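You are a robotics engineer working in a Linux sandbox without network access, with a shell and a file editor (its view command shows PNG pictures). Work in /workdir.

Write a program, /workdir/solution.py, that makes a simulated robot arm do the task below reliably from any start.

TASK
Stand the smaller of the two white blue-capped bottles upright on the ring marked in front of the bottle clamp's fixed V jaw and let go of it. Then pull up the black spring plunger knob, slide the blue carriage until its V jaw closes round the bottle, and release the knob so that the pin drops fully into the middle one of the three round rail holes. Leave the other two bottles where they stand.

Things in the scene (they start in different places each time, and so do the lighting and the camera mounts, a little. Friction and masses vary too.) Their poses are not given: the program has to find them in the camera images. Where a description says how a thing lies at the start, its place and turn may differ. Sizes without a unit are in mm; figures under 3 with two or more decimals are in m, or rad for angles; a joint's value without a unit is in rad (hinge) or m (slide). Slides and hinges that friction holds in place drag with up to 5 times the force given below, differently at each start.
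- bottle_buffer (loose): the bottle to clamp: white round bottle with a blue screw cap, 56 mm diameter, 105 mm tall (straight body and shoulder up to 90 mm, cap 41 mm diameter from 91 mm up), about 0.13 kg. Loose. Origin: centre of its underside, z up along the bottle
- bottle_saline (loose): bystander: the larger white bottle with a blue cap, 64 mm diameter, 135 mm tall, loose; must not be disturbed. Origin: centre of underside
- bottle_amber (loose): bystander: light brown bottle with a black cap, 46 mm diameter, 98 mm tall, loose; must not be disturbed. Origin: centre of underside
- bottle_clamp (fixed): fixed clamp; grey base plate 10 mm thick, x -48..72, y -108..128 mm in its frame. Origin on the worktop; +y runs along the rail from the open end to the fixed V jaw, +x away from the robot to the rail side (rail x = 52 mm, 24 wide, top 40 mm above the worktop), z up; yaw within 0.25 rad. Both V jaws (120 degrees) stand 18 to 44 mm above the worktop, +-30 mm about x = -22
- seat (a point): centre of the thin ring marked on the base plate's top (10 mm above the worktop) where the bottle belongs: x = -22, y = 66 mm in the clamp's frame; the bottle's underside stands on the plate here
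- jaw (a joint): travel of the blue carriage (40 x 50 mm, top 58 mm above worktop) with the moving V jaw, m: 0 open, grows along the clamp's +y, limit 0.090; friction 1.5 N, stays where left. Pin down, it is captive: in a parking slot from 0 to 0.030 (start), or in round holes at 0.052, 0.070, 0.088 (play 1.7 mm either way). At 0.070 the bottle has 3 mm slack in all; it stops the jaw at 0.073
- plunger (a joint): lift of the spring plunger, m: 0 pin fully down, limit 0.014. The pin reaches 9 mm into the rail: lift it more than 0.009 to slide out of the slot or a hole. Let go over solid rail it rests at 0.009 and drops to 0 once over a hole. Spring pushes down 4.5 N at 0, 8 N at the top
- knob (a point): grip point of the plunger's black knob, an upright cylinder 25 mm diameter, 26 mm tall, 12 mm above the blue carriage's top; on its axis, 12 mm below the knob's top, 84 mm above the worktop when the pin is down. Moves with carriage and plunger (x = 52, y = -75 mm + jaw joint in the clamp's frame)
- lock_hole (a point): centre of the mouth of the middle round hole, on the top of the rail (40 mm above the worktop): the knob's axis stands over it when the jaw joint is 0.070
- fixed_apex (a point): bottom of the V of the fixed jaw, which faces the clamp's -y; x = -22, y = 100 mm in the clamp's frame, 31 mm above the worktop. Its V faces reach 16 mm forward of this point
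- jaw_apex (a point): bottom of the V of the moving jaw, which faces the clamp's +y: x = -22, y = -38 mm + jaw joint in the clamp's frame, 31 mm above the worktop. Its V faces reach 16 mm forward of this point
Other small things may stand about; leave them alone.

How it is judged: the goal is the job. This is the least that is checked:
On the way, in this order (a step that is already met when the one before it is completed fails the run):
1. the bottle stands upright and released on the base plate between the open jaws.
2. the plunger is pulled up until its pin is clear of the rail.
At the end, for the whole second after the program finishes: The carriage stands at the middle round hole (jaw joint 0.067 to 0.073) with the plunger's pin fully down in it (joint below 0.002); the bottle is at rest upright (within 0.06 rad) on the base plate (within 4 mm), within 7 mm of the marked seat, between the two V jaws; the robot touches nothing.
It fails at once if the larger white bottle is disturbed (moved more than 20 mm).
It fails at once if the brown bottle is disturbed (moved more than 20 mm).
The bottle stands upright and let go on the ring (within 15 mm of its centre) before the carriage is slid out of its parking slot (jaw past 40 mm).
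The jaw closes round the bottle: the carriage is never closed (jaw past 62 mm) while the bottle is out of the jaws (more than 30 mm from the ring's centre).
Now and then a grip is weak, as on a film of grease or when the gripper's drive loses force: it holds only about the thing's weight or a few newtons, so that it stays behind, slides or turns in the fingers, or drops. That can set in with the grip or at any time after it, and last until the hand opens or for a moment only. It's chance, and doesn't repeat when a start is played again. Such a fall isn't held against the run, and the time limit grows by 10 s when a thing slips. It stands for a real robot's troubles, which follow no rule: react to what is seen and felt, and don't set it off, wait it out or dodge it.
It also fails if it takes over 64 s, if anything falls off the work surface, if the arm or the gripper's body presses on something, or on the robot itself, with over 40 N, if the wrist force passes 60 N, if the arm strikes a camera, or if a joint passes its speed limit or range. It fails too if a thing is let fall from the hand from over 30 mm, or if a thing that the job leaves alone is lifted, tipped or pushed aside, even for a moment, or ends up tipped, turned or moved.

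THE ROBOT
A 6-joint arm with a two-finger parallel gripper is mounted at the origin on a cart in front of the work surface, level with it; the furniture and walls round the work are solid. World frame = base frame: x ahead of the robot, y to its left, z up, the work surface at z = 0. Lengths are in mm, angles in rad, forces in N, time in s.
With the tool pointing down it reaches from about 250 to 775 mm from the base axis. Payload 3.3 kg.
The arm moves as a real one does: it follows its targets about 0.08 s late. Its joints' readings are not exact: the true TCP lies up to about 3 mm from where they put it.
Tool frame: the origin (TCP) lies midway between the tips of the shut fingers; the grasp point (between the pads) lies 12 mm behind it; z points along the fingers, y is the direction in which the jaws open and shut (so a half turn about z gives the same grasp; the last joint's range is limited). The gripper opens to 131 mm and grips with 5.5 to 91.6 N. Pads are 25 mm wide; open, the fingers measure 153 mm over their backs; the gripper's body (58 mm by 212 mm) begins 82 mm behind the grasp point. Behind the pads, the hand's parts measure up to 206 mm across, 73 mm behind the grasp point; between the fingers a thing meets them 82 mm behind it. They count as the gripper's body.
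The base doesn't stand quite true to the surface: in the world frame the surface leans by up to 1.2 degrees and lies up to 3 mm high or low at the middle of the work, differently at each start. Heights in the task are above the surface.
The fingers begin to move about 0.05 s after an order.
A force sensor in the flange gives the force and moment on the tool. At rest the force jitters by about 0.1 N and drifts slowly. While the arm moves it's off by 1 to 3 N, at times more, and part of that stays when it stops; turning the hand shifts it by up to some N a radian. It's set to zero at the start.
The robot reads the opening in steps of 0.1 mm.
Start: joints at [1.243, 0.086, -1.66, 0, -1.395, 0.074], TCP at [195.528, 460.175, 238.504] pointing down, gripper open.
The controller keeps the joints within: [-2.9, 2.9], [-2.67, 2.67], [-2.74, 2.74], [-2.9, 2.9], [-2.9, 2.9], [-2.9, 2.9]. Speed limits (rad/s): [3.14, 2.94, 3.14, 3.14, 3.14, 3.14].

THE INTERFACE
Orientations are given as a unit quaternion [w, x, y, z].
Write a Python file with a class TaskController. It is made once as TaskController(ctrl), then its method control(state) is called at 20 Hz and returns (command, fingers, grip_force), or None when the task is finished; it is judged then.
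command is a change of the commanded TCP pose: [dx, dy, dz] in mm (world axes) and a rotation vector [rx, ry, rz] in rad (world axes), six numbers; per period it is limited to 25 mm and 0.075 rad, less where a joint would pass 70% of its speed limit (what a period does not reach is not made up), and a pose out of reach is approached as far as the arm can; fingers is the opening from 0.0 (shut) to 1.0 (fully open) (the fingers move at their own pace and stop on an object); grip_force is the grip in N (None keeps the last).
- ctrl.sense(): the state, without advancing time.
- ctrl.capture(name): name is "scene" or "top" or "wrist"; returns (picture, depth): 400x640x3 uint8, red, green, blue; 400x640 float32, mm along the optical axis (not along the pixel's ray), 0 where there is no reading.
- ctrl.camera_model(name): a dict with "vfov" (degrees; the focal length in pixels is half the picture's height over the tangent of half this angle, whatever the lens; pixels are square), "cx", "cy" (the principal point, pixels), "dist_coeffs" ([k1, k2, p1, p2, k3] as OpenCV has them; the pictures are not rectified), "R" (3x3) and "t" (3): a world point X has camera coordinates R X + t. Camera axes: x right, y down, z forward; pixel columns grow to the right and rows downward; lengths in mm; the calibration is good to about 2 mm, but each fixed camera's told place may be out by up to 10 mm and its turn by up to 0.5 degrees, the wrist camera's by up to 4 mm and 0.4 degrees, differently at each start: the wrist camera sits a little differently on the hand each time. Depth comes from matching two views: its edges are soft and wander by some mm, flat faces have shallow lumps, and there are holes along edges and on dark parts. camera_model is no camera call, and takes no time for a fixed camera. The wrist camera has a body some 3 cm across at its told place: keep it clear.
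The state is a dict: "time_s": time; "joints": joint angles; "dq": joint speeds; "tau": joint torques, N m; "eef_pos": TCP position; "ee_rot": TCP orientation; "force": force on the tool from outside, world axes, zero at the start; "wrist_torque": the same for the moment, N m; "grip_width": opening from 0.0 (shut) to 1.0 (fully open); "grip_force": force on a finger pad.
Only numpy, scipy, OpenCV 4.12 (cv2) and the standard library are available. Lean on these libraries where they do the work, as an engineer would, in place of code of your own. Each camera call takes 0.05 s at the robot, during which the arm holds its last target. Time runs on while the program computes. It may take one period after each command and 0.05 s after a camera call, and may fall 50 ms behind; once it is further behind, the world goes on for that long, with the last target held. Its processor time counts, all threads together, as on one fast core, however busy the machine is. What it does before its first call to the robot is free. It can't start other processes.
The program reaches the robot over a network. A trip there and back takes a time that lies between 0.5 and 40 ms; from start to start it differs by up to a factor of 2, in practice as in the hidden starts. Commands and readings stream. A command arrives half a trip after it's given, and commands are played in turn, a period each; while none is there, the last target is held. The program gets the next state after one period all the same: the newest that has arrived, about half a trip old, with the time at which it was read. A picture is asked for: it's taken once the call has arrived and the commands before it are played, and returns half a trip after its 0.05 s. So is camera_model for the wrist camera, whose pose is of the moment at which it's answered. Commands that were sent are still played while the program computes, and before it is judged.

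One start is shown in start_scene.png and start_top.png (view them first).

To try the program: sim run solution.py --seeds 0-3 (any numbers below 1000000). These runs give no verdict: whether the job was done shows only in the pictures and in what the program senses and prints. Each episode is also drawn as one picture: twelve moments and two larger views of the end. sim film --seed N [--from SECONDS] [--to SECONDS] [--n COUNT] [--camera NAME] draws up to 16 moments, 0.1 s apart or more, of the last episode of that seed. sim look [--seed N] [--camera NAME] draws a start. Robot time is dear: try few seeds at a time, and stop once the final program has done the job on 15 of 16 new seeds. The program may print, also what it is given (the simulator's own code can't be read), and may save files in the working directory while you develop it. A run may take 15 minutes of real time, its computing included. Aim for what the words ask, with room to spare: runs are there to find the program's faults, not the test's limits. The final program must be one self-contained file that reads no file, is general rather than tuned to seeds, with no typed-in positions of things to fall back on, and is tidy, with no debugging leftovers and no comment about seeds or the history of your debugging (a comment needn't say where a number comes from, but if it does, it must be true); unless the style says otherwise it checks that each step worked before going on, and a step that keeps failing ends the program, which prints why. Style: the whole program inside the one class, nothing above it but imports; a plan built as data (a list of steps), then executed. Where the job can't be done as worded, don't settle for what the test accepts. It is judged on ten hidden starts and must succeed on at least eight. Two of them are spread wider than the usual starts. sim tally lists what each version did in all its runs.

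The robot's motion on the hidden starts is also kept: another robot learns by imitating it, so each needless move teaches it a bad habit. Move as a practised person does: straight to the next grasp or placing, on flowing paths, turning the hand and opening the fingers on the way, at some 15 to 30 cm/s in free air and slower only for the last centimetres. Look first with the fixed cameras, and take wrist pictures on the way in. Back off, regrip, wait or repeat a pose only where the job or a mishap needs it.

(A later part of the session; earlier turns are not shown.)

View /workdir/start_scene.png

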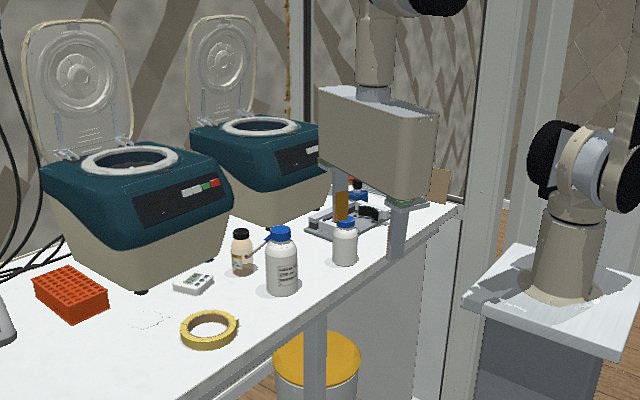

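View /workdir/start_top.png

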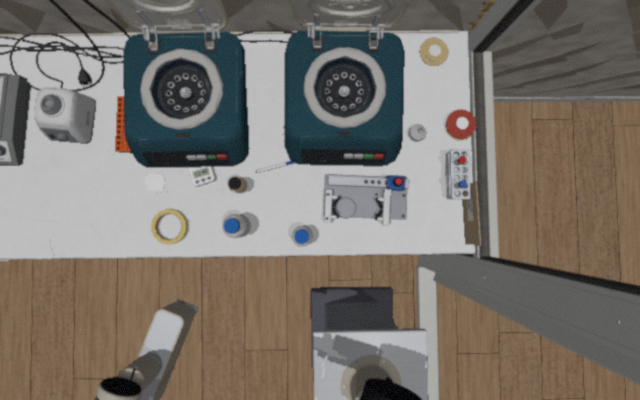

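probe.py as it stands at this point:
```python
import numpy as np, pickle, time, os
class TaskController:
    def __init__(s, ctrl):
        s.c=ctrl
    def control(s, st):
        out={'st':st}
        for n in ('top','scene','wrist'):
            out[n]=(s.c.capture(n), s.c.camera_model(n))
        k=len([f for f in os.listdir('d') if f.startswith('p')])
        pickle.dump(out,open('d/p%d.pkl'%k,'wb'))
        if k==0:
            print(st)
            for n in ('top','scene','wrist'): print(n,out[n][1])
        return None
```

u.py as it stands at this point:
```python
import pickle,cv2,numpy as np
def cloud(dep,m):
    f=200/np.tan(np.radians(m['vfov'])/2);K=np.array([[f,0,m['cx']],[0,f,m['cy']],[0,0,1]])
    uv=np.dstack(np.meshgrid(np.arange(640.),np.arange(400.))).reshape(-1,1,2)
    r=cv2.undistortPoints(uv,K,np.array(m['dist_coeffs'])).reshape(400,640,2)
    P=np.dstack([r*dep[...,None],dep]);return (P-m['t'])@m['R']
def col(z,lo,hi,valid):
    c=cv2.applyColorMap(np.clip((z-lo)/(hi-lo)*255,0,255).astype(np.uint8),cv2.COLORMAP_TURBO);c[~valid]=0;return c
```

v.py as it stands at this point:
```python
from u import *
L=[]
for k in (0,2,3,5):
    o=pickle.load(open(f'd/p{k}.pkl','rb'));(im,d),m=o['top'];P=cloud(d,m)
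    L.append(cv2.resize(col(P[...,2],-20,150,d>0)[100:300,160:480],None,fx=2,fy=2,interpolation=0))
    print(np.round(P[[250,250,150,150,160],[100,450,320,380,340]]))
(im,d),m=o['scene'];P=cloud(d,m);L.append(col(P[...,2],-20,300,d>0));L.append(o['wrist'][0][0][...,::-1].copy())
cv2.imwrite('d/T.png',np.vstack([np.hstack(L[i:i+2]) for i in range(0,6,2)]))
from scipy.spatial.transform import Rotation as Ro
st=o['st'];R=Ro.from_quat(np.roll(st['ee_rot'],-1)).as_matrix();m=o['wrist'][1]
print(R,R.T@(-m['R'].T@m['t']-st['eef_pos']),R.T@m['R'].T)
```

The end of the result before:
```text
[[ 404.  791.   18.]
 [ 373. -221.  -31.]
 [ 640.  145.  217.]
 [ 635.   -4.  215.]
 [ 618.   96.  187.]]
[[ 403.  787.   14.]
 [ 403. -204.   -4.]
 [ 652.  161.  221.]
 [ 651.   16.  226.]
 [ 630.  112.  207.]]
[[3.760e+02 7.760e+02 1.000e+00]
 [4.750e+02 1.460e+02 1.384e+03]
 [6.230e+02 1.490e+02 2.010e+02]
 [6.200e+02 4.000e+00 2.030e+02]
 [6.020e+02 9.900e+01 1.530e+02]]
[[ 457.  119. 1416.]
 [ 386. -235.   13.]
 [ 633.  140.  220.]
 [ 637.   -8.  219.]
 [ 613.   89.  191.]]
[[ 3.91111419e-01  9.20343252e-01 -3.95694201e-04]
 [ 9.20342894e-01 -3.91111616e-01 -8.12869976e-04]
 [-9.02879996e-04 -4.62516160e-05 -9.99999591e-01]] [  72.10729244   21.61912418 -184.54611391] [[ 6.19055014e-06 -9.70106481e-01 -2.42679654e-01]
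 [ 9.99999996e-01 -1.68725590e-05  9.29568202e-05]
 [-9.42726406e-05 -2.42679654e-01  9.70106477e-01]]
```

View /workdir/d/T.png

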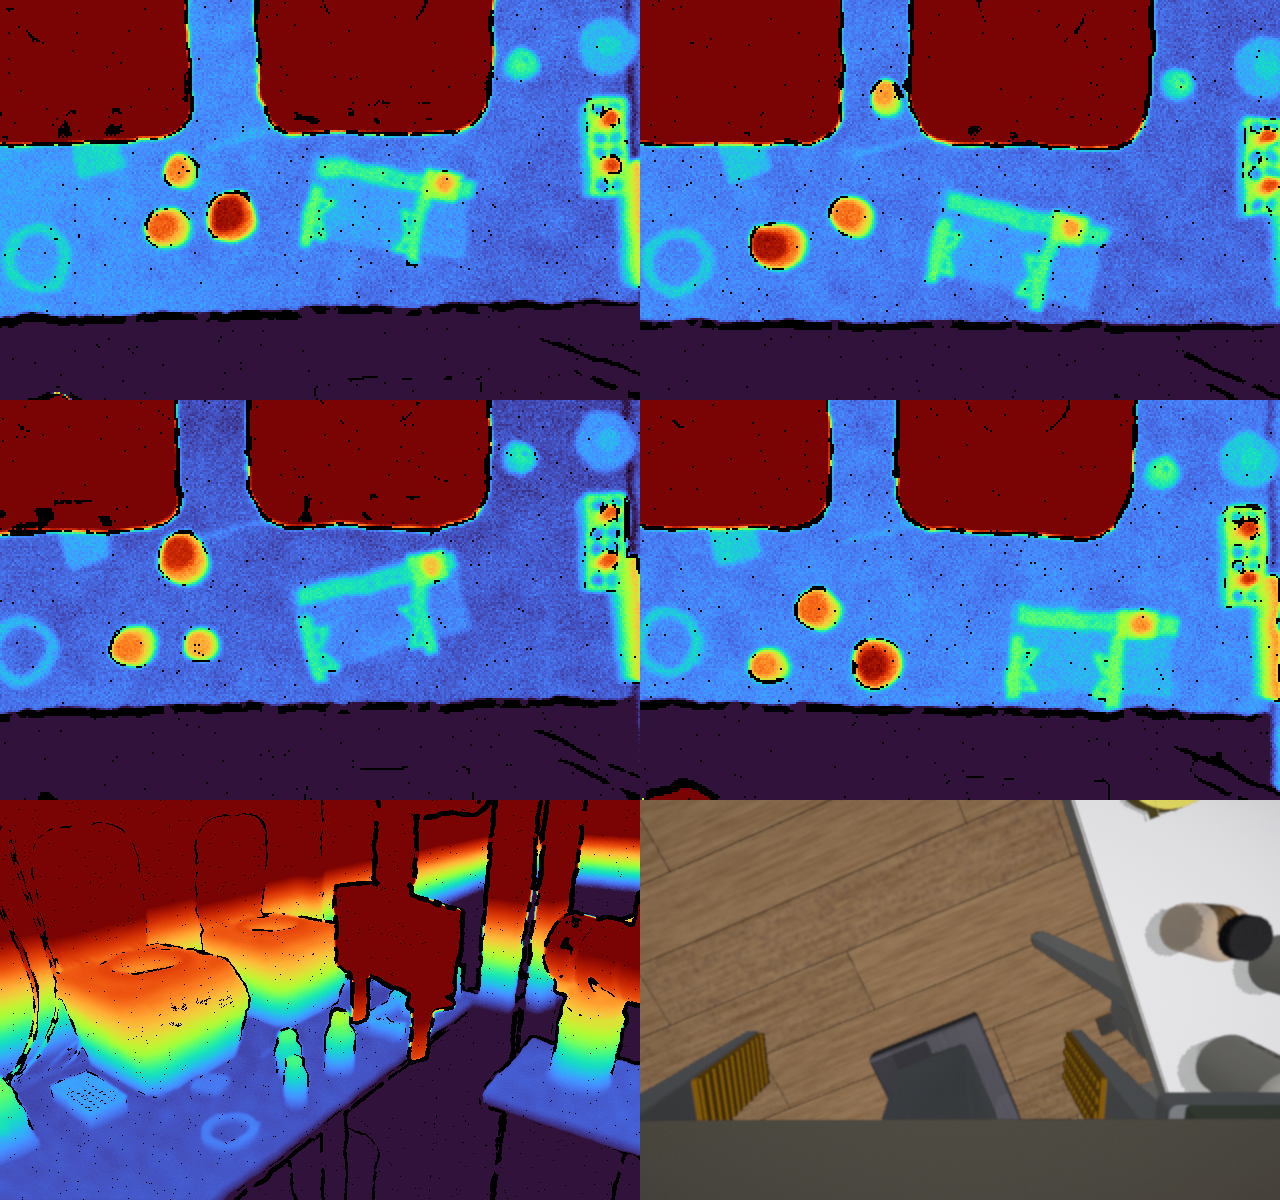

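```bash
cd /workdir; cat > probe.py <<'E'
import numpy as np, pickle, os, cv2
from scipy.spatial.transform import Rotation as Ro
def cloud(dep,m):
    f=200/np.tan(np.radians(m['vfov'])/2);K=np.array([[f,0,m['cx']],[0,f,m['cy']],[0,0,1]])
    uv=np.dstack(np.meshgrid(np.arange(640.),np.arange(400.))).reshape(-1,1,2)
    r=cv2.undistortPoints(uv,K,np.array(m['dist_coeffs'])).reshape(400,640,2)
    P=np.dstack([r*dep[...,None],dep]);return (P-m['t'])@m['R']
def down(y): return Ro.from_euler('z',y)*Ro.from_euler('x',np.pi)
class TaskController:
    def __init__(s, ctrl):
        s.c=ctrl; s.g=s.run(); s.log=[]; s.pics=[]; s.f=1.0
    def control(s, st):
        s.st=st
        c=next(s.g,None)
        s.log.append((st,c))
        if c is None:
            pickle.dump((s.log,s.pics,s.top),open('d/h%d.pkl'%int(s.b[1]),'wb'))
        return c
    def snap(s,tag):
        t0=s.c.sense(); im=s.c.capture('wrist'); t1=s.c.sense(); m=s.c.camera_model('wrist') if tag!='mv' else None; t2=s.c.sense()
        print(tag,t0['time_s'],t1['time_s'],t2['time_s'],np.round(t2['eef_pos']-s.p,2))
        s.pics.append((tag,im,m,t0,t1,t2))
    def go(s,p,R,snap=()):
        p=np.array(p,float);d=p-s.p;r=(R*s.R.inv()).as_rotvec()
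        n=int(max(np.linalg.norm(d)/8,np.linalg.norm(r)/.04,8));a=0
        for i in range(1,n+1):
            b=(1-np.cos(np.pi*i/n))/2
            yield np.r_[d*(b-a),r*(b-a)],s.f,40.
            a=b
            if i in snap: s.snap('mv')
        s.p=p;s.R=R
        for i in range(8): yield np.zeros(6),s.f,40.
    def run(s):
        s.p=s.st['eef_pos'].copy();s.R=Ro.from_quat(np.roll(s.st['ee_rot'],-1))
        im,d=s.c.capture('top');m=s.c.camera_model('top');P=cloud(d,m);s.top=((im,d),m)
        h=cv2.cvtColor(im,cv2.COLOR_RGB2HSV)
        blue=(abs(h[...,0].astype(int)-108)<10)&(h[...,1]>110)&(h[...,2]>80)&(d>0)
        n,l,stt,_=cv2.connectedComponentsWithStats(blue.astype(np.uint8))
        B=[np.median(P[l==i],0) for i in range(1,n) if stt[i,4]>70];B=sorted([b for b in B if b[2]>40],key=lambda b:b[2]);print(B)
        k,b=B[0],B[1];s.b=b
        s.f=.65
        yield from s.go([b[0],b[1],200],down(0));s.snap('b200')
        yield from s.go([b[0],b[1],150],down(0));s.snap('b150')
        yield from s.go([b[0],b[1],200],down(0))
        yield from s.go([k[0]-74,k[1]+130,200],down(0),snap=(6,12));s.snap('s200')
        yield from s.go([k[0]-74,k[1]+130,130],down(0));s.snap('s130')
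        s.f=.4
        yield from s.go([k[0],k[1],150],down(0),snap=(9,));s.snap('k150')
        yield from s.go([k[0],k[1],115],down(0));s.snap('k115')
E
sim run probe.py --seeds 1-2; ls d pics
```

```text
seed 1: ran (10.66 s)
  peaks (forces smoothed over 0.04 s; joint_speed as a share of its limit): {'wrist_N': 3.31, 'joint_speed': 0.23}
  printed:
    [array([543.5505687 ,  10.17915079,  55.38962129]), array([449.32692147, 406.28598965, 106.3248133 ]), array([565.16184132, 334.79111263, 131.85171322])]
    b200 2.0583 2.1333 2.15 [ 0.04  0.06 -0.04]
    b150 2.95 3.0167 3.0417 [ 0.29 -0.12 -0.14]
    mv 4.1417 4.2083 4.2083 [ -0.9  -17.73  -0.97]
    mv 4.5083 4.575 4.575 [  4.84 -72.97   0.24]
    s200 6.025 6.1 6.1167 [ 0.26 -0.06  0.47]
    s130 6.9167 6.9833 7.0083 [-0.24 -0.25  0.59]
    mv 7.4583 7.525 7.525 [ 36.12 -58.47  10.28]
    k150 8.375 8.4417 8.4667 [ 0.26 -0.04  0.11]
    k115 9.2667 9.3333 9.35 [-1.2  -0.16 -1.56]
seed 2: ran (10.95 s)
  peaks (forces smoothed over 0.04 s; joint_speed as a share of its limit): {'wrist_N': 3.43, 'joint_speed': 0.18}
  printed:
    [array([534.55879471,  -5.68454488,  64.389133  ]), array([494.40694825, 365.37167831, 114.09051472]), array([506.22498382, 272.6586185 , 141.8849349 ])]
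    b200 2.4167 2.4917 2.5167 [0.3  0.03 0.25]
    b150 3.3167 3.3917 3.4167 [ 0.01 -0.29 -0.49]
    mv 4.5167 4.5917 4.5917 [ -4.88 -19.25  -1.21]
    mv 4.8917 4.9667 4.9667 [-11.69 -77.75   0.22]
    s200 6.2667 6.3417 6.3667 [0.33 0.01 0.58]
    s130 7.1667 7.2417 7.2667 [-0.29 -0.21  0.3 ]
    mv 7.7167 7.7917 7.7917 [ 36.27 -58.8   10.62]
    k150 8.6417 8.7167 8.7417 [ 0.26 -0.12  0.21]
    k115 9.5417 9.6167 9.6417 [-1.23 -0.22 -1.57]
seed 1 drawn, picture: /workdir/pics/film_10_1.png
seed 2 drawn, picture: /workdir/pics/film_10_2.png
2 run
d:
S.png
T.png
W.png
h365.pkl
h406.pkl
p0.pkl
p1.pkl
p2.pkl
p3.pkl
p4.pkl
p5.pkl
p6.pkl
p7.pkl

pics:
film_10_1.png
film_10_2.png
```

```bash
cd /workdir; cat > v.py <<'E'
from u import *
for f in ('h365','h406'):
    log,pics,top=pickle.load(open(f'd/{f}.pkl','rb'))
    L=[]
    for tag,(im,d),m,t0,t1,t2 in pics:
        if tag in('b150','s200','s130','k115'):
            L.append(np.hstack([im[...,::-1],col(cloud(d,m)[...,2],-10,120,d>0)]))
    cv2.imwrite(f'd/{f}.png',np.vstack(L))
p=log[0][0]['eef_pos'].copy()
for st,c in log[::2]+log[-6:]:
    print(round(st['time_s'],3),st['eef_pos'].round(1),st['force'].round(1),round(st['grip_width'],3),st['joints'].round(2))
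cv2.imwrite('d/mv.png',np.hstack([p[1][0][...,::-1] for p in pics if p[0]=='mv'][1:]))
E
python3 v.py
```

View /workdir/d/h365.png

View /workdir/d/mv.png

View /workdir/pics/film_10_1.png

```text
0.0 [195.4 460.  238.1] [0. 0. 0.] 1.0 [ 1.24  0.09 -1.66  0.   -1.4   0.07]
0.158 [195.4 460.  238.1] [-0.   0.3  0.1] 0.98 [ 1.24  0.09 -1.66  0.   -1.4   0.07]
0.258 [197.4 459.1 238.1] [-0.7  0.9 -0.3] 0.835 [ 1.24  0.09 -1.66  0.   -1.4   0.08]
0.358 [204.7 456.4 237. ] [-1.6 -0.2  0. ] 0.685 [ 1.22  0.09 -1.66  0.   -1.39  0.1 ]
0.458 [217.7 454.2 235.2] [-1.5  0.1  0.2] 0.654 [ 1.2   0.1  -1.65  0.   -1.39  0.14]
0.558 [234.1 450.8 232.6] [-0.1  1.1  1.4] 0.65 [ 1.16  0.11 -1.65  0.   -1.39  0.18]
0.658 [253.7 446.6 229.7] [-0.9 -0.  -0.8] 0.65 [ 1.13  0.13 -1.64  0.   -1.38  0.23]
0.758 [275.9 441.9 226.4] [-1.4  0.6 -1.9] 0.65 [ 1.08  0.15 -1.62  0.   -1.38  0.29]
0.858 [299.8 436.8 222.8] [-2.7 -0.2 -1.3] 0.65 [ 1.04  0.17 -1.6   0.   -1.37  0.36]
0.958 [324.6 431.6 219. ] [-0.6 -0.7 -1.1] 0.65 [ 0.99  0.2  -1.58  0.   -1.37  0.43]
1.058 [349.3 426.4 215.2] [-3.7 -1.2  0.9] 0.65 [ 0.95  0.23 -1.55  0.   -1.37  0.5 ]
1.158 [373.  421.4 211.6] [-3.7 -1.4 -1.6] 0.65 [ 0.91  0.26 -1.52  0.   -1.36  0.57]
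1.258 [394.7 416.8 208.2] [-2.4  0.6 -0.3] 0.65 [ 0.88  0.29 -1.49  0.   -1.36  0.63]
1.358 [413.8 413.  205.3] [-2.  -0.2  0.5] 0.65 [ 0.85  0.32 -1.46  0.   -1.36  0.69]
1.458 [429.4 410.1 202.8] [-2.1  1.  -0.9] 0.65 [ 0.82  0.34 -1.44  0.   -1.36  0.73]
1.558 [441. 408. 201.] [-3.2 -0.   0.1] 0.65 [ 0.81  0.36 -1.42  0.   -1.36  0.77]
1.658 [447.9 407.  200. ] [-3.   0.5 -0.7] 0.65 [ 0.8   0.37 -1.41  0.   -1.36  0.79]
1.758 [450.  407.  199.9] [-3.7 -0.3 -0.1] 0.65 [ 0.8   0.37 -1.4   0.   -1.36  0.8 ]
1.858 [449.7 406.7 199.9] [-3.9  0.   0.2] 0.65 [ 0.8   0.37 -1.4   0.   -1.36  0.8 ]
1.958 [449.5 406.5 199.9] [-3.7 -0.4  0. ] 0.65 [ 0.8   0.37 -1.4   0.   -1.37  0.8 ]
2.058 [449.4 406.4 200. ] [-3.8 -0.1  0. ] 0.65 [ 0.8   0.37 -1.4   0.   -1.37  0.8 ]
2.25 [449.5 406.2 200. ] [-3.5 -0.1 -0.1] 0.65 [ 0.8   0.37 -1.4  -0.   -1.37  0.8 ]
2.35 [451.  407.6 195.8] [-3.   0.5  3.1] 0.65 [ 0.8   0.37 -1.41 -0.   -1.35  0.8 ]
2.45 [451.2 407.8 177.7] [-3.4 -1.   0.6] 0.65 [ 0.8   0.38 -1.44 -0.   -1.32  0.8 ]
2.55 [449.7 406.3 158.5] [-3.4  0.4 -2.1] 0.65 [ 0.8   0.4  -1.46 -0.   -1.28  0.8 ]
2.65 [449.  405.5 150. ] [-3.5  0.  -1. ] 0.65 [ 0.8   0.4  -1.47 -0.   -1.27  0.8 ]
2.75 [449.3 405.8 149.9] [-3.3 -0.   0.6] 0.65 [ 0.8   0.4  -1.47 -0.   -1.27  0.8 ]
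2.85 [449.5 406.  149.9] [-3.3  0.1  0.3] 0.65 [ 0.8   0.4  -1.47 -0.   -1.27  0.8 ]
2.95 [449.6 406.1 149.9] [-3.6  0.1 -0. ] 0.65 [ 0.8   0.4  -1.47 -0.   -1.27  0.8 ]
3.142 [449.6 406.2 149.8] [-3.5  0.1 -0.2] 0.65 [ 0.8   0.4  -1.47 -0.   -1.27  0.8 ]
3.242 [448.6 405.1 155.1] [-3.6  0.4 -3.9] 0.65 [ 0.8   0.4  -1.46 -0.   -1.28  0.8 ]
3.342 [448.8 405.3 173.9] [-4.5 -0.3 -1.3] 0.65 [ 0.8   0.39 -1.44 -0.   -1.32  0.8 ]
3.442 [450.2 406.8 193.4] [-3.1 -0.6  2.9] 0.65 [ 0.8   0.38 -1.41 -0.   -1.35  0.8 ]
3.542 [450.8 407.4 201.5] [-3.4  0.3  0.6] 0.65 [ 0.8   0.37 -1.4  -0.   -1.36  0.8 ]
3.642 [450.5 407.  201.5] [-2.8  0.1 -1. ] 0.65 [ 0.8   0.37 -1.4  -0.   -1.37  0.8 ]
3.742 [450.3 406.8 201.6] [-3.1  0.3 -0.6] 0.65 [ 0.8   0.37 -1.4  -0.   -1.37  0.8 ]
3.842 [450.2 406.7 201.6] [-3.3  0.2 -0.6] 0.65 [ 0.8   0.37 -1.4  -0.   -1.37  0.8 ]
3.942 [450.2 406.7 201.5] [-3.2  0.3 -0.6] 0.65 [ 0.8   0.37 -1.4  -0.   -1.37  0.8 ]
4.042 [449.1 405.  200.2] [-3.6  2.  -0.3] 0.65 [ 0.8   0.37 -1.41 -0.   -1.37  0.79]
4.142 [447.9 396.4 198.9] [-3.4  1.5  0.3] 0.65 [ 0.79  0.36 -1.42 -0.   -1.37  0.78]
4.308 [450.  381.8 200.4] [-2.9  1.8 -0. ] 0.65 [ 0.77  0.33 -1.45 -0.   -1.36  0.77]
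4.408 [452.1 368.  200.3] [-3.7  1.4  1.4] 0.65 [ 0.75  0.31 -1.48 -0.   -1.35  0.74]
4.508 [453.2 347.5 200. ] [-3.5  1.2  0.3] 0.65 [ 0.72  0.29 -1.51 -0.   -1.34  0.72]
4.675 [455.4 322.7 201.2] [-3.4  1.9 -0. ] 0.65 [ 0.68  0.25 -1.55 -0.   -1.34  0.68]
4.775 [457.8 302.7 200.3] [-2.9  0.4  0.1] 0.65 [ 0.65  0.23 -1.58 -0.   -1.33  0.65]
4.875 [459.  276.7 200. ] [-2.8  0.2  0.4] 0.65 [ 0.61  0.2  -1.62 -0.   -1.33  0.61]
4.975 [461.  251.2 200.5] [-3.9 -0.6  1. ] 0.65 [ 0.57  0.17 -1.65 -0.   -1.32  0.57]
5.075 [463.  226.7 200.7] [-4.2  0.3 -0.1] 0.65 [ 0.53  0.15 -1.68 -0.   -1.32  0.53]
5.175 [464.7 203.9 200.7] [-3.7 -1.1  0.2] 0.65 [ 0.49  0.13 -1.7  -0.   -1.32  0.49]
5.275 [466.2 183.6 200.7] [-2.8 -1.  -0.5] 0.65 [ 0.45  0.11 -1.72 -0.   -1.31  0.45]
5.375 [467.5 166.5 200.7] [-3.7 -0.7 -1.3] 0.65 [ 0.42  0.1  -1.73 -0.   -1.31  0.42]
5.475 [468.6 153.4 200.7] [-3.4 -0.5 -0.2] 0.65 [ 0.39  0.09 -1.74 -0.   -1.31  0.39]
5.575 [469.4 144.6 200.6] [-2.7 -0.6  0. ] 0.65 [ 0.37  0.08 -1.74 -0.   -1.31  0.38]
5.675 [469.7 140.5 200.5] [-3.2 -0.2 -0.1] 0.65 [ 0.37  0.08 -1.75 -0.   -1.31  0.37]
5.775 [469.8 140.1 200.5] [-3.7  0.3  0.1] 0.65 [ 0.37  0.08 -1.75 -0.   -1.31  0.37]
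5.875 [469.8 140.1 200.5] [-3.6 -0.1  0. ] 0.65 [ 0.37  0.08 -1.75 -0.   -1.31  0.37]
5.975 [469.8 140.1 200.5] [-3.6  0.2  0.1] 0.65 [ 0.37  0.08 -1.75 -0.   -1.31  0.37]
6.167 [469.8 140.1 200.5] [-3.8 -0.2  0.3] 0.65 [ 0.37  0.08 -1.75 -0.   -1.31  0.37]
6.267 [471.2 140.6 197.6] [-3.8  0.2  3.4] 0.65 [ 0.37  0.08 -1.75 -0.   -1.3   0.37]
6.367 [472.5 141.2 180.6] [-3.7  0.3  0.8] 0.65 [ 0.37  0.09 -1.78 -0.   -1.26  0.37]
6.467 [470.9 140.6 153.1] [-3.2 -0.1 -1.8] 0.65 [ 0.37  0.12 -1.82 -0.   -1.2   0.37]
6.567 [468.4 139.6 133.3] [-4.   0.4 -2.6] 0.65 [ 0.37  0.14 -1.84 -0.   -1.17  0.37]
6.667 [468.2 139.5 129.7] [-3.5 -0.2  0.5] 0.65 [ 0.37  0.14 -1.84 -0.   -1.16  0.37]
6.767 [468.3 139.5 129.7] [-3.2 -0.1  0.6] 0.65 [ 0.37  0.14 -1.84 -0.   -1.16  0.37]
6.867 [468.5 139.6 129.9] [-3.1  0.2  0.1] 0.65 [ 0.37  0.14 -1.84 -0.   -1.16  0.37]
7.058 [469.5 140.  130.7] [-3.1 -0.1 -0. ] 0.65 [ 0.37  0.14 -1.84 -0.   -1.16  0.37]
7.158 [470.6 139.2 131.3] [-4.6  2.  -0.4] 0.566 [ 0.36  0.14 -1.84 -0.   -1.16  0.36]
7.258 [476.6 131.7 132.7] [-4.5  0.7 -0.5] 0.429 [ 0.34  0.15 -1.83 -0.   -1.16  0.34]
7.358 [485.9 116.3 135.1] [-5.8  0.7  0.6] 0.403 [ 0.31  0.15 -1.81 -0.   -1.17  0.31]
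7.458 [497.4  96.  138.1] [-3.   0.2  1.4] 0.401 [ 0.26  0.17 -1.79 -0.   -1.18  0.26]
7.625 [511.4  70.6 141.5] [-5.5  2.3 -0.9] 0.4 [ 0.21  0.19 -1.76 -0.   -1.19  0.21]
7.725 [521.   51.9 144.4] [-3.3 -0.5  0.5] 0.4 [ 0.17  0.21 -1.73  0.   -1.2   0.17]
7.825 [533.   32.4 147.7] [-4.   0.8  1.9] 0.4 [ 0.13  0.23 -1.7   0.   -1.21  0.13]
7.925 [540.9  18.1 149.5] [-3.2 -1.7  0.8] 0.4 [ 0.1   0.24 -1.68  0.   -1.22  0.1 ]
8.025 [544.2  11.  150.1] [-3.1 -0.1  0.2] 0.4 [ 0.09  0.25 -1.66  0.   -1.22  0.09]
8.125 [544.2  10.2 150.1] [-3.3 -0.   0.1] 0.4 [ 0.09  0.25 -1.66  0.   -1.22  0.09]
8.225 [544.   10.2 150.1] [-3.7  0.2  0.3] 0.4 [ 0.09  0.25 -1.66  0.   -1.22  0.09]
8.325 [543.9  10.1 150.1] [-3.4  0.4  0.2] 0.4 [ 0.09  0.25 -1.66  0.   -1.22  0.09]
8.517 [543.8  10.2 150.1] [-3.7  0.2  0.4] 0.4 [ 0.09  0.25 -1.66  0.   -1.22  0.09]
8.617 [543.8  10.2 149.9] [-4.1  0.5  1.4] 0.4 [ 0.09  0.25 -1.66  0.   -1.22  0.09]
8.717 [545.5  10.3 142.1] [-3.2 -0.   0.9] 0.4 [ 0.09  0.26 -1.67  0.   -1.2   0.09]
8.817 [544.   10.2 126.6] [-3.1 -1.  -0.4] 0.4 [ 0.09  0.27 -1.69  0.   -1.17  0.09]
8.917 [542.   10.  115.1] [-4.6  0.2 -2. ] 0.4 [ 0.09  0.29 -1.7   0.   -1.16  0.09]
9.017 [542.   10.  113.4] [-3.1 -0.  -0.1] 0.4 [ 0.09  0.29 -1.7   0.   -1.15  0.09]
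9.117 [542.2  10.  113.4] [-3.3 -0.1  0. ] 0.4 [ 0.09  0.29 -1.7   0.   -1.15  0.09]
9.217 [542.2  10.  113.4] [-3.2 -0.1  0.1] 0.4 [ 0.09  0.29 -1.7   0.   -1.15  0.09]
9.017 [542.   10.  113.4] [-3.1 -0.  -0.1] 0.4 [ 0.09  0.29 -1.7   0.   -1.15  0.09]
9.067 [542.1  10.  113.4] [-3.4  0.2 -0.1] 0.4 [ 0.09  0.29 -1.7   0.   -1.15  0.09]
9.117 [542.2  10.  113.4] [-3.3 -0.1  0. ] 0.4 [ 0.09  0.29 -1.7   0.   -1.15  0.09]
9.167 [542.2  10.  113.4] [-3.5 -0.3 -0. ] 0.4 [ 0.09  0.29 -1.7   0.   -1.15  0.09]
9.217 [542.2  10.  113.4] [-3.2 -0.1  0.1] 0.4 [ 0.09  0.29 -1.7   0.   -1.15  0.09]
9.267 [542.3  10.  113.4] [-3.1  0.1  0.1] 0.4 [ 0.09  0.29 -1.7   0.   -1.15  0.09]
```

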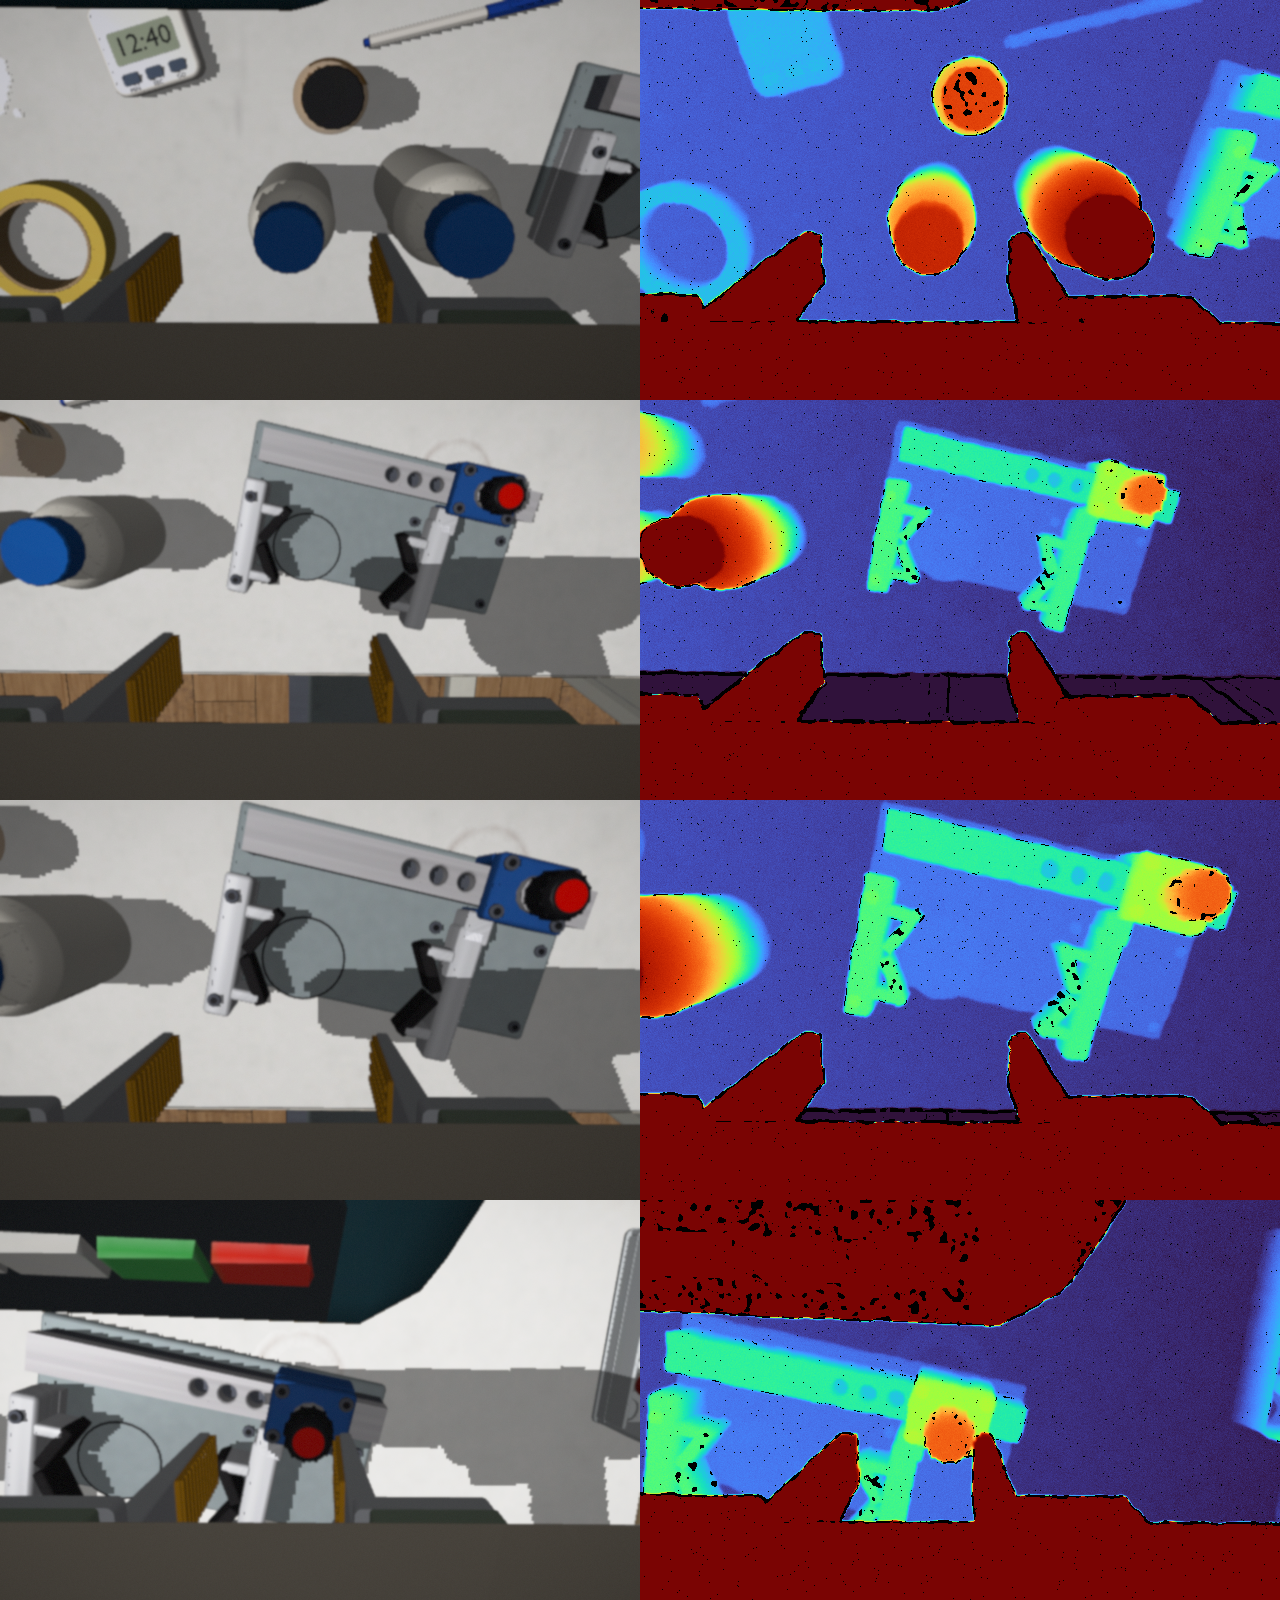

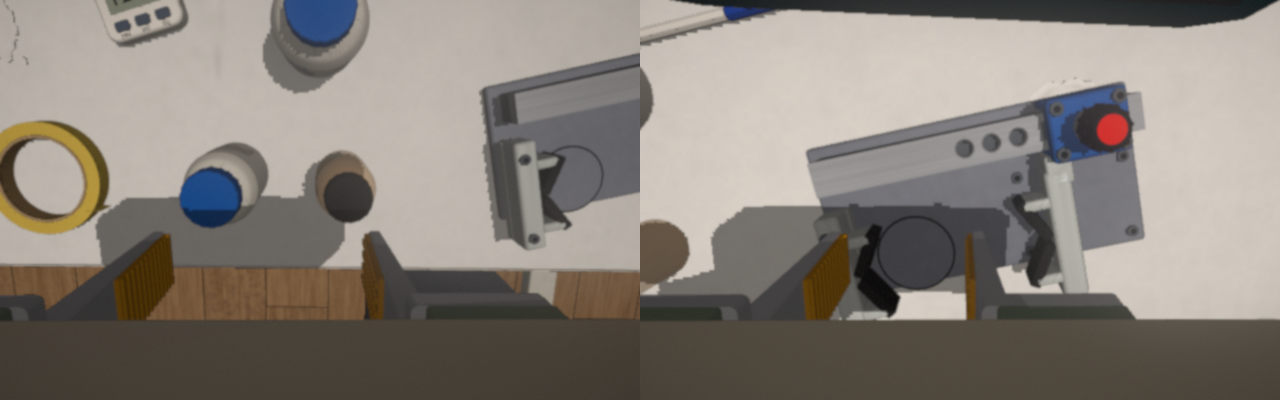

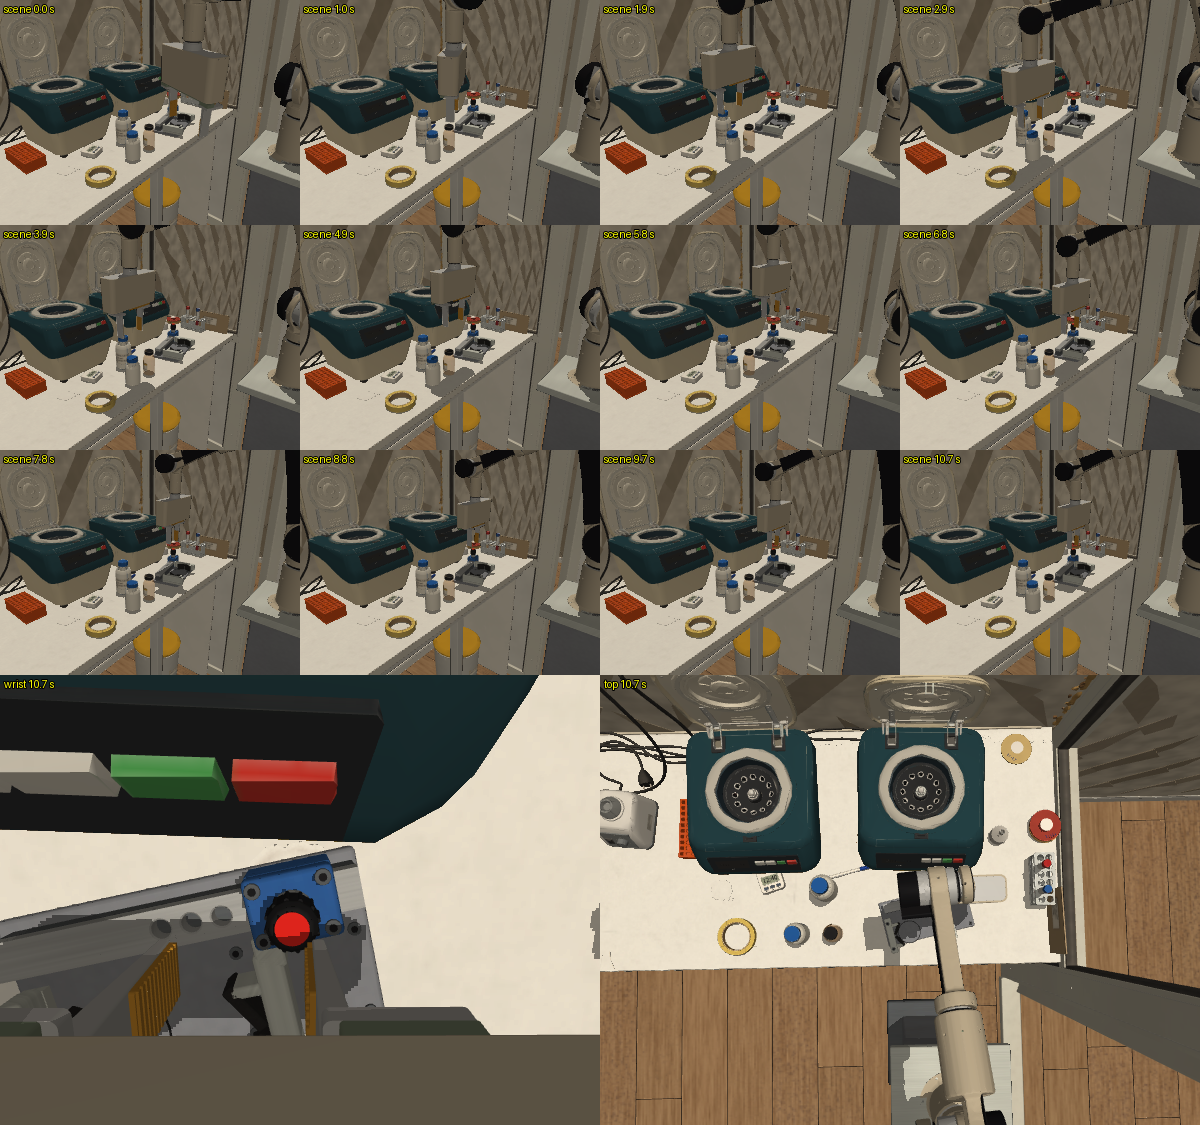

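```bash
cd /workdir; cat > v.py <<'E'
from u import *
from scipy.spatial.transform import Rotation as Ro
def pose(st): return Ro.from_quat(np.roll(st['ee_rot'],-1)).as_matrix(),st['eef_pos']
def plane(P,ok):
    Q=P[ok&(abs(P[...,2])<25)&(P[...,0]>380)][::7];A=np.c_[Q[:,:2],np.ones(len(Q))];k=np.ones(len(Q),bool)
    for t in (8,4,3,2,2):
        c=np.linalg.lstsq(A[k],Q[k,2],rcond=None)[0];k=abs(A@c-Q[:,2])<t
    return c,np.std((A@c-Q[:,2])[k])
L=[]
for f in ('h365','h406'):
    log,pics,top=pickle.load(open(f'd/{f}.pkl','rb'))
    (im,d),m=top;P=cloud(d,m);c,s=plane(P,d>0);print('top',c,c@[480,100,1],s)
    H=P[...,2]-P[...,:2]@c[:2]-c[2]
    sel=(abs(P[...,1]-20)<20)&(d>0)
    print([(x,int(H[sel&(abs(P[...,0]-x)<4)].max())) for x in range(570,760,8)])
    R,p=pose(pics[0][5]);m0=pics[0][2];Rc=R.T@m0['R'].T;pc=R.T@(-m0['R'].T@m0['t']-p)
    for tag,(im,d),m,t0,t1,t2 in pics:
        for nm,t in (('t0',t0),('t1',t1))[(tag!='mv'):]:
            R,p=pose(t);mm=dict(m0);mm['R']=(R@Rc).T;mm['t']=-mm['R']@(p+R@pc)
            P=cloud(d,mm);c,s=plane(P,d>0);H=P[...,2]-P[...,:2]@c[:2]-c[2]
            h=cv2.cvtColor(im,cv2.COLOR_RGB2HSV);red=((h[...,0]<6)|(h[...,0]>174))&(h[...,1]>150)&(h[...,2]>50)&(abs(H-96)<10)
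            blue=(abs(h[...,0].astype(int)-108)<10)&(h[...,1]>110)&(abs(H-105)<4)
            print(tag,nm,p.round(1),(c[:2]*57.3).round(2),round(c@[480,100,1],1),round(s,2),'knob',P[red].mean(0).round(1) if red.sum()>20 else '',np.median(H[red]).round(1) if red.sum()>20 else '',np.ptp(P[red][:,0]).round(1) if red.sum()>20 else '','cap',(P[blue].mean(0).round(1),np.median(H[blue]).round(1)) if blue.sum()>300 else '')
        if tag=='s130':
            k=P[red].mean(0);row=[]
            f_=200/np.tan(np.radians(m['vfov'])/2);K=np.array([[f_,0,m['cx']],[0,f_,m['cy']],[0,0,1]])
            for hh in (10,40):
                X,Y=np.meshgrid(k[0]+50-np.arange(400)*.5,k[1]+240-np.arange(640)*.5,indexing='ij')
                W=np.dstack([X,Y,c[0]*X+c[1]*Y+c[2]+hh]).reshape(-1,3)
                uv=cv2.projectPoints(W,cv2.Rodrigues(mm['R'])[0],mm['t'],K,np.array(m['dist_coeffs']))[0].reshape(400,640,2).astype(np.float32)
                row.append(cv2.remap(im,uv,None,1)[...,::-1])
            L.append(np.hstack(row))
        if tag=='b150':
            b=P[blue].mean(0);r=np.hypot(P[...,0]-b[0],P[...,1]-b[1])
            print([(z,np.median(r[(r<34)&(abs(H-z)<1)]).round(1)) for z in range(30,106,4)])
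            T=(P-p)@R;q=T[(T[...,2]<3)&(T[...,2]>-60)&(d>0)]
            for z in range(-55,1,10):
                qq=q[(abs(q[:,2]-z)<2)&(q[:,1]<0)];print(z,np.percentile(qq,[2,98],axis=0).round(1).T[:2].tolist())
cv2.imwrite('d/T.png',np.vstack(L))
for k in range(8):
    o=pickle.load(open(f'd/p{k}.pkl','rb'));(im,d),m=o['top'];P=cloud(d,m);c,s=plane(P,d>0);H=P[...,2]-P[...,:2]@c[:2]-c[2]
    h=cv2.cvtColor(im,cv2.COLOR_RGB2HSV);red=((h[...,0]<6)|(h[...,0]>174))&(h[...,1]>110)&(h[...,2]>50)&(abs(H-85)<20)&(P[...,1]>-180)&(P[...,1]<100)
    print(k,P[red].mean(0).round(),H[red].mean().round(),red.sum(),'front',np.percentile(P[(H>130)&(H<300)&(abs(P[...,1])<50)&(P[...,0]>400)][:,0],.3).round())
E
python3 v.py 2>&1 | grep -v -i warn
```

View /workdir/d/T.png

```text
top [0.00601425 0.0162094  1.47961825] 5.9874008532605165 1.1316919370774097
[(570, 27), (578, 8), (586, 7), (594, 4), (602, 6), (610, 186), (618, 202), (626, 212), (634, 212), (642, 215), (650, 226), (658, 229), (666, 234), (674, 237), (682, 237), (690, 238), (698, 241), (706, 244), (714, 243), (722, 244), (730, 242), (738, 245), (746, 245), (754, 241)]
b200 t1 [494.7 365.4 200.2] [-0.12  0.73] -1.9 0.77 knob    cap (array([483.9, 361. , 106.6]), np.float64(105.3))
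b150 t1 [494.4 365.1 149.5] [-0.14  0.74] -1.8 0.74 knob    cap (array([484.2, 360.9, 106.8]), np.float64(105.4))
[(30, np.float64(25.8)), (34, np.float64(25.8)), (38, np.float64(25.9)), (42, np.float64(25.9)), (46, np.float64(25.8)), (50, np.float64(25.9)), (54, np.float64(26.0)), (58, np.float64(26.0)), (62, np.float64(26.2)), (66, np.float64(26.3)), (70, np.float64(25.9)), (74, np.float64(25.0)), (78, np.float64(23.5)), (82, np.float64(21.0)), (86, np.float64(18.6)), (90, np.float64(18.7)), (94, np.float64(18.6)), (98, np.float64(18.6)), (102, np.float64(18.3))]
-55 [[-3.7, 9.4], [-58.9, -40.3]]
-45 [[-8.9, 9.2], [-55.0, -41.1]]
-35 [[-12.9, 9.0], [-65.8, -40.9]]
-25 [[-15.2, 8.9], [-55.6, -41.0]]
-15 [[-15.7, 8.8], [-50.5, -41.1]]
-5 [[-15.5, 104.5], [-64.2, -5.5]]
mv t0 [490.5 355.3 198.5] [-0.14  0.75] -2.0 0.77 knob    cap (array([484.3, 363.6, 106.7]), np.float64(105.3))
mv t1 [489.5 346.1 198.8] [-0.08  0.79] -1.8 0.77 knob    cap (array([483.3, 354.5, 106.9]), np.float64(105.3))
mv t0 [485.3 304.4 199.9] [-0.16  0.75] -2.4 0.77 knob    cap (array([484.8, 365.7, 106.4]), np.float64(105.4))
mv t1 [482.7 287.6 200.2] [-0.15  0.75] -1.8 0.77 knob    cap (array([482.4, 348.9, 106.7]), np.float64(105.4))
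s200 t1 [460.9 124.3 200.6] [-0.11  0.81] -2.8 0.77 knob [527.2 -23.   92.1] 96.9 17.4 cap 
s130 t1 [460.1 124.1 130.2] [-0.04  0.81] -2.3 0.73 knob [527.6 -23.   92.8] 97.0 17.1 cap 
mv t0 [487.5  81.7 138.2] [-0.06  0.84] -3.3 0.73 knob [525.2 -17.9  91.7] 97.0 17.6 cap 
mv t1 [496.8  65.5 140.6] [-0.04  0.82] -0.7 0.73 knob [534.2 -34.2  94.2] 97.0 17.6 cap 
k150 t1 [534.8  -5.8 150.2] [-0.02  0.87] -2.0 0.75 knob [529.1 -21.3  93.1] 97.0 17.0 cap 
k115 t1 [533.4  -5.9 113.5] [-0.39  2.65] 7.3 1.07 knob [529.2 -21.3  93.3] 91.9 17.2 cap 
top [-1.50724384e-02  4.37351476e-03  6.50128805e+00] -0.29613090796684194 1.134735304210108
[(570, 40), (578, 7), (586, 6), (594, 163), (602, 181), (610, 201), (618, 211), (626, 214), (634, 221), (642, 230), (650, 231), (658, 233), (666, 231), (674, 233), (682, 232), (690, 236), (698, 241), (706, 243), (714, 243), (722, 244), (730, 246), (738, 243), (746, 243), (754, 244)]
b200 t1 [449.4 406.4 200. ] [-1.43  0.14] 1.3 0.78 knob    cap (array([453.1, 396.2, 107.7]), np.float64(105.1))
b150 t1 [449.6 406.2 149.9] [-1.42  0.15] 1.2 0.74 knob    cap (array([453.9, 395.9, 107.6]), np.float64(105.0))
[(30, np.float64(25.5)), (34, np.float64(25.5)), (38, np.float64(25.6)), (42, np.float64(25.6)), (46, np.float64(25.9)), (50, np.float64(25.8)), (54, np.float64(25.7)), (58, np.float64(25.9)), (62, np.float64(25.8)), (66, np.float64(25.9)), (70, np.float64(25.5)), (74, np.float64(24.6)), (78, np.float64(23.2)), (82, np.float64(20.7)), (86, np.float64(18.6)), (90, np.float64(19.1)), (94, np.float64(19.0)), (98, np.float64(18.8)), (102, np.float64(18.5))]
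-55 [[-3.3, 10.5], [-56.0, -42.9]]
-45 [[-7.9, 10.3], [-60.7, -44.2]]
-35 [[-12.0, 10.3], [-59.0, -44.1]]
-25 [[-13.1, 10.2], [-56.0, -44.2]]
-15 [[-13.8, 9.5], [-58.7, -44.0]]
-5 [[-17.6, 9.3], [-54.9, -44.5]]
mv t0 [447.9 396.4 198.9] [-1.4   0.16] 1.2 0.78 knob    cap (array([453.4, 397.9, 107.7]), np.float64(105.0))
mv t1 [448.4 388.6 199. ] [-1.41  0.16] 1.4 0.77 knob    cap (array([453.9, 390. , 107.8]), np.float64(105.1))
mv t0 [453.2 347.5 200. ] [-1.43  0.16] 1.3 0.77 knob    cap (array([453.4, 398.7, 107.8]), np.float64(105.1))
mv t1 [454.2 333.3 200.2] [-1.44  0.16] 1.6 0.78 knob    cap (array([454.5, 384.5, 108. ]), np.float64(105.1))
s200 t1 [469.8 140.1 200.5] [-1.38  0.23] 2.0 0.77 knob [549.8  -8.   96.4] 96.6 15.5 cap 
s130 t1 [469.2 139.9 130.5] [-1.33  0.22] 2.2 0.72 knob [550.4  -8.3  96.9] 96.7 16.4 cap 
mv t0 [497.4  96.  138.1] [-1.35  0.25] 1.8 0.72 knob [548.4  -4.3  96.5] 96.8 15.6 cap 
mv t1 [505.7  81.7 140.3] [-1.33  0.24] 4.3 0.72 knob [556.4 -18.8  98.8] 96.8 15.6 cap 
k150 t1 [543.8  10.2 150.1] [-1.3   0.27] 3.3 0.73 knob [551.3  -7.3  97.9] 96.8 16.8 cap 
k115 t1 [542.3  10.  113.4] [-1.32  0.26] 3.3 0.71 knob [551.6  -7.5  97.9] 96.7 17.3 cap 
0 [542. -16.  97.] 93.0 40 front 608.0
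1 [546. -11.  96.] 94.0 37 front 599.0
2 [502.  15.  96.] 93.0 42 front 607.0
3 [549.   4.  88.] 90.0 43 front 597.0
4 [ 492. -141.   85.] 93.0 39 front 601.0
5 [ 491. -105.  102.] 93.0 31 front 603.0
6 [ 519. -104.   88.] 93.0 40 front 596.0
7 [541. -26.  90.] 94.0 43 front 602.0
```

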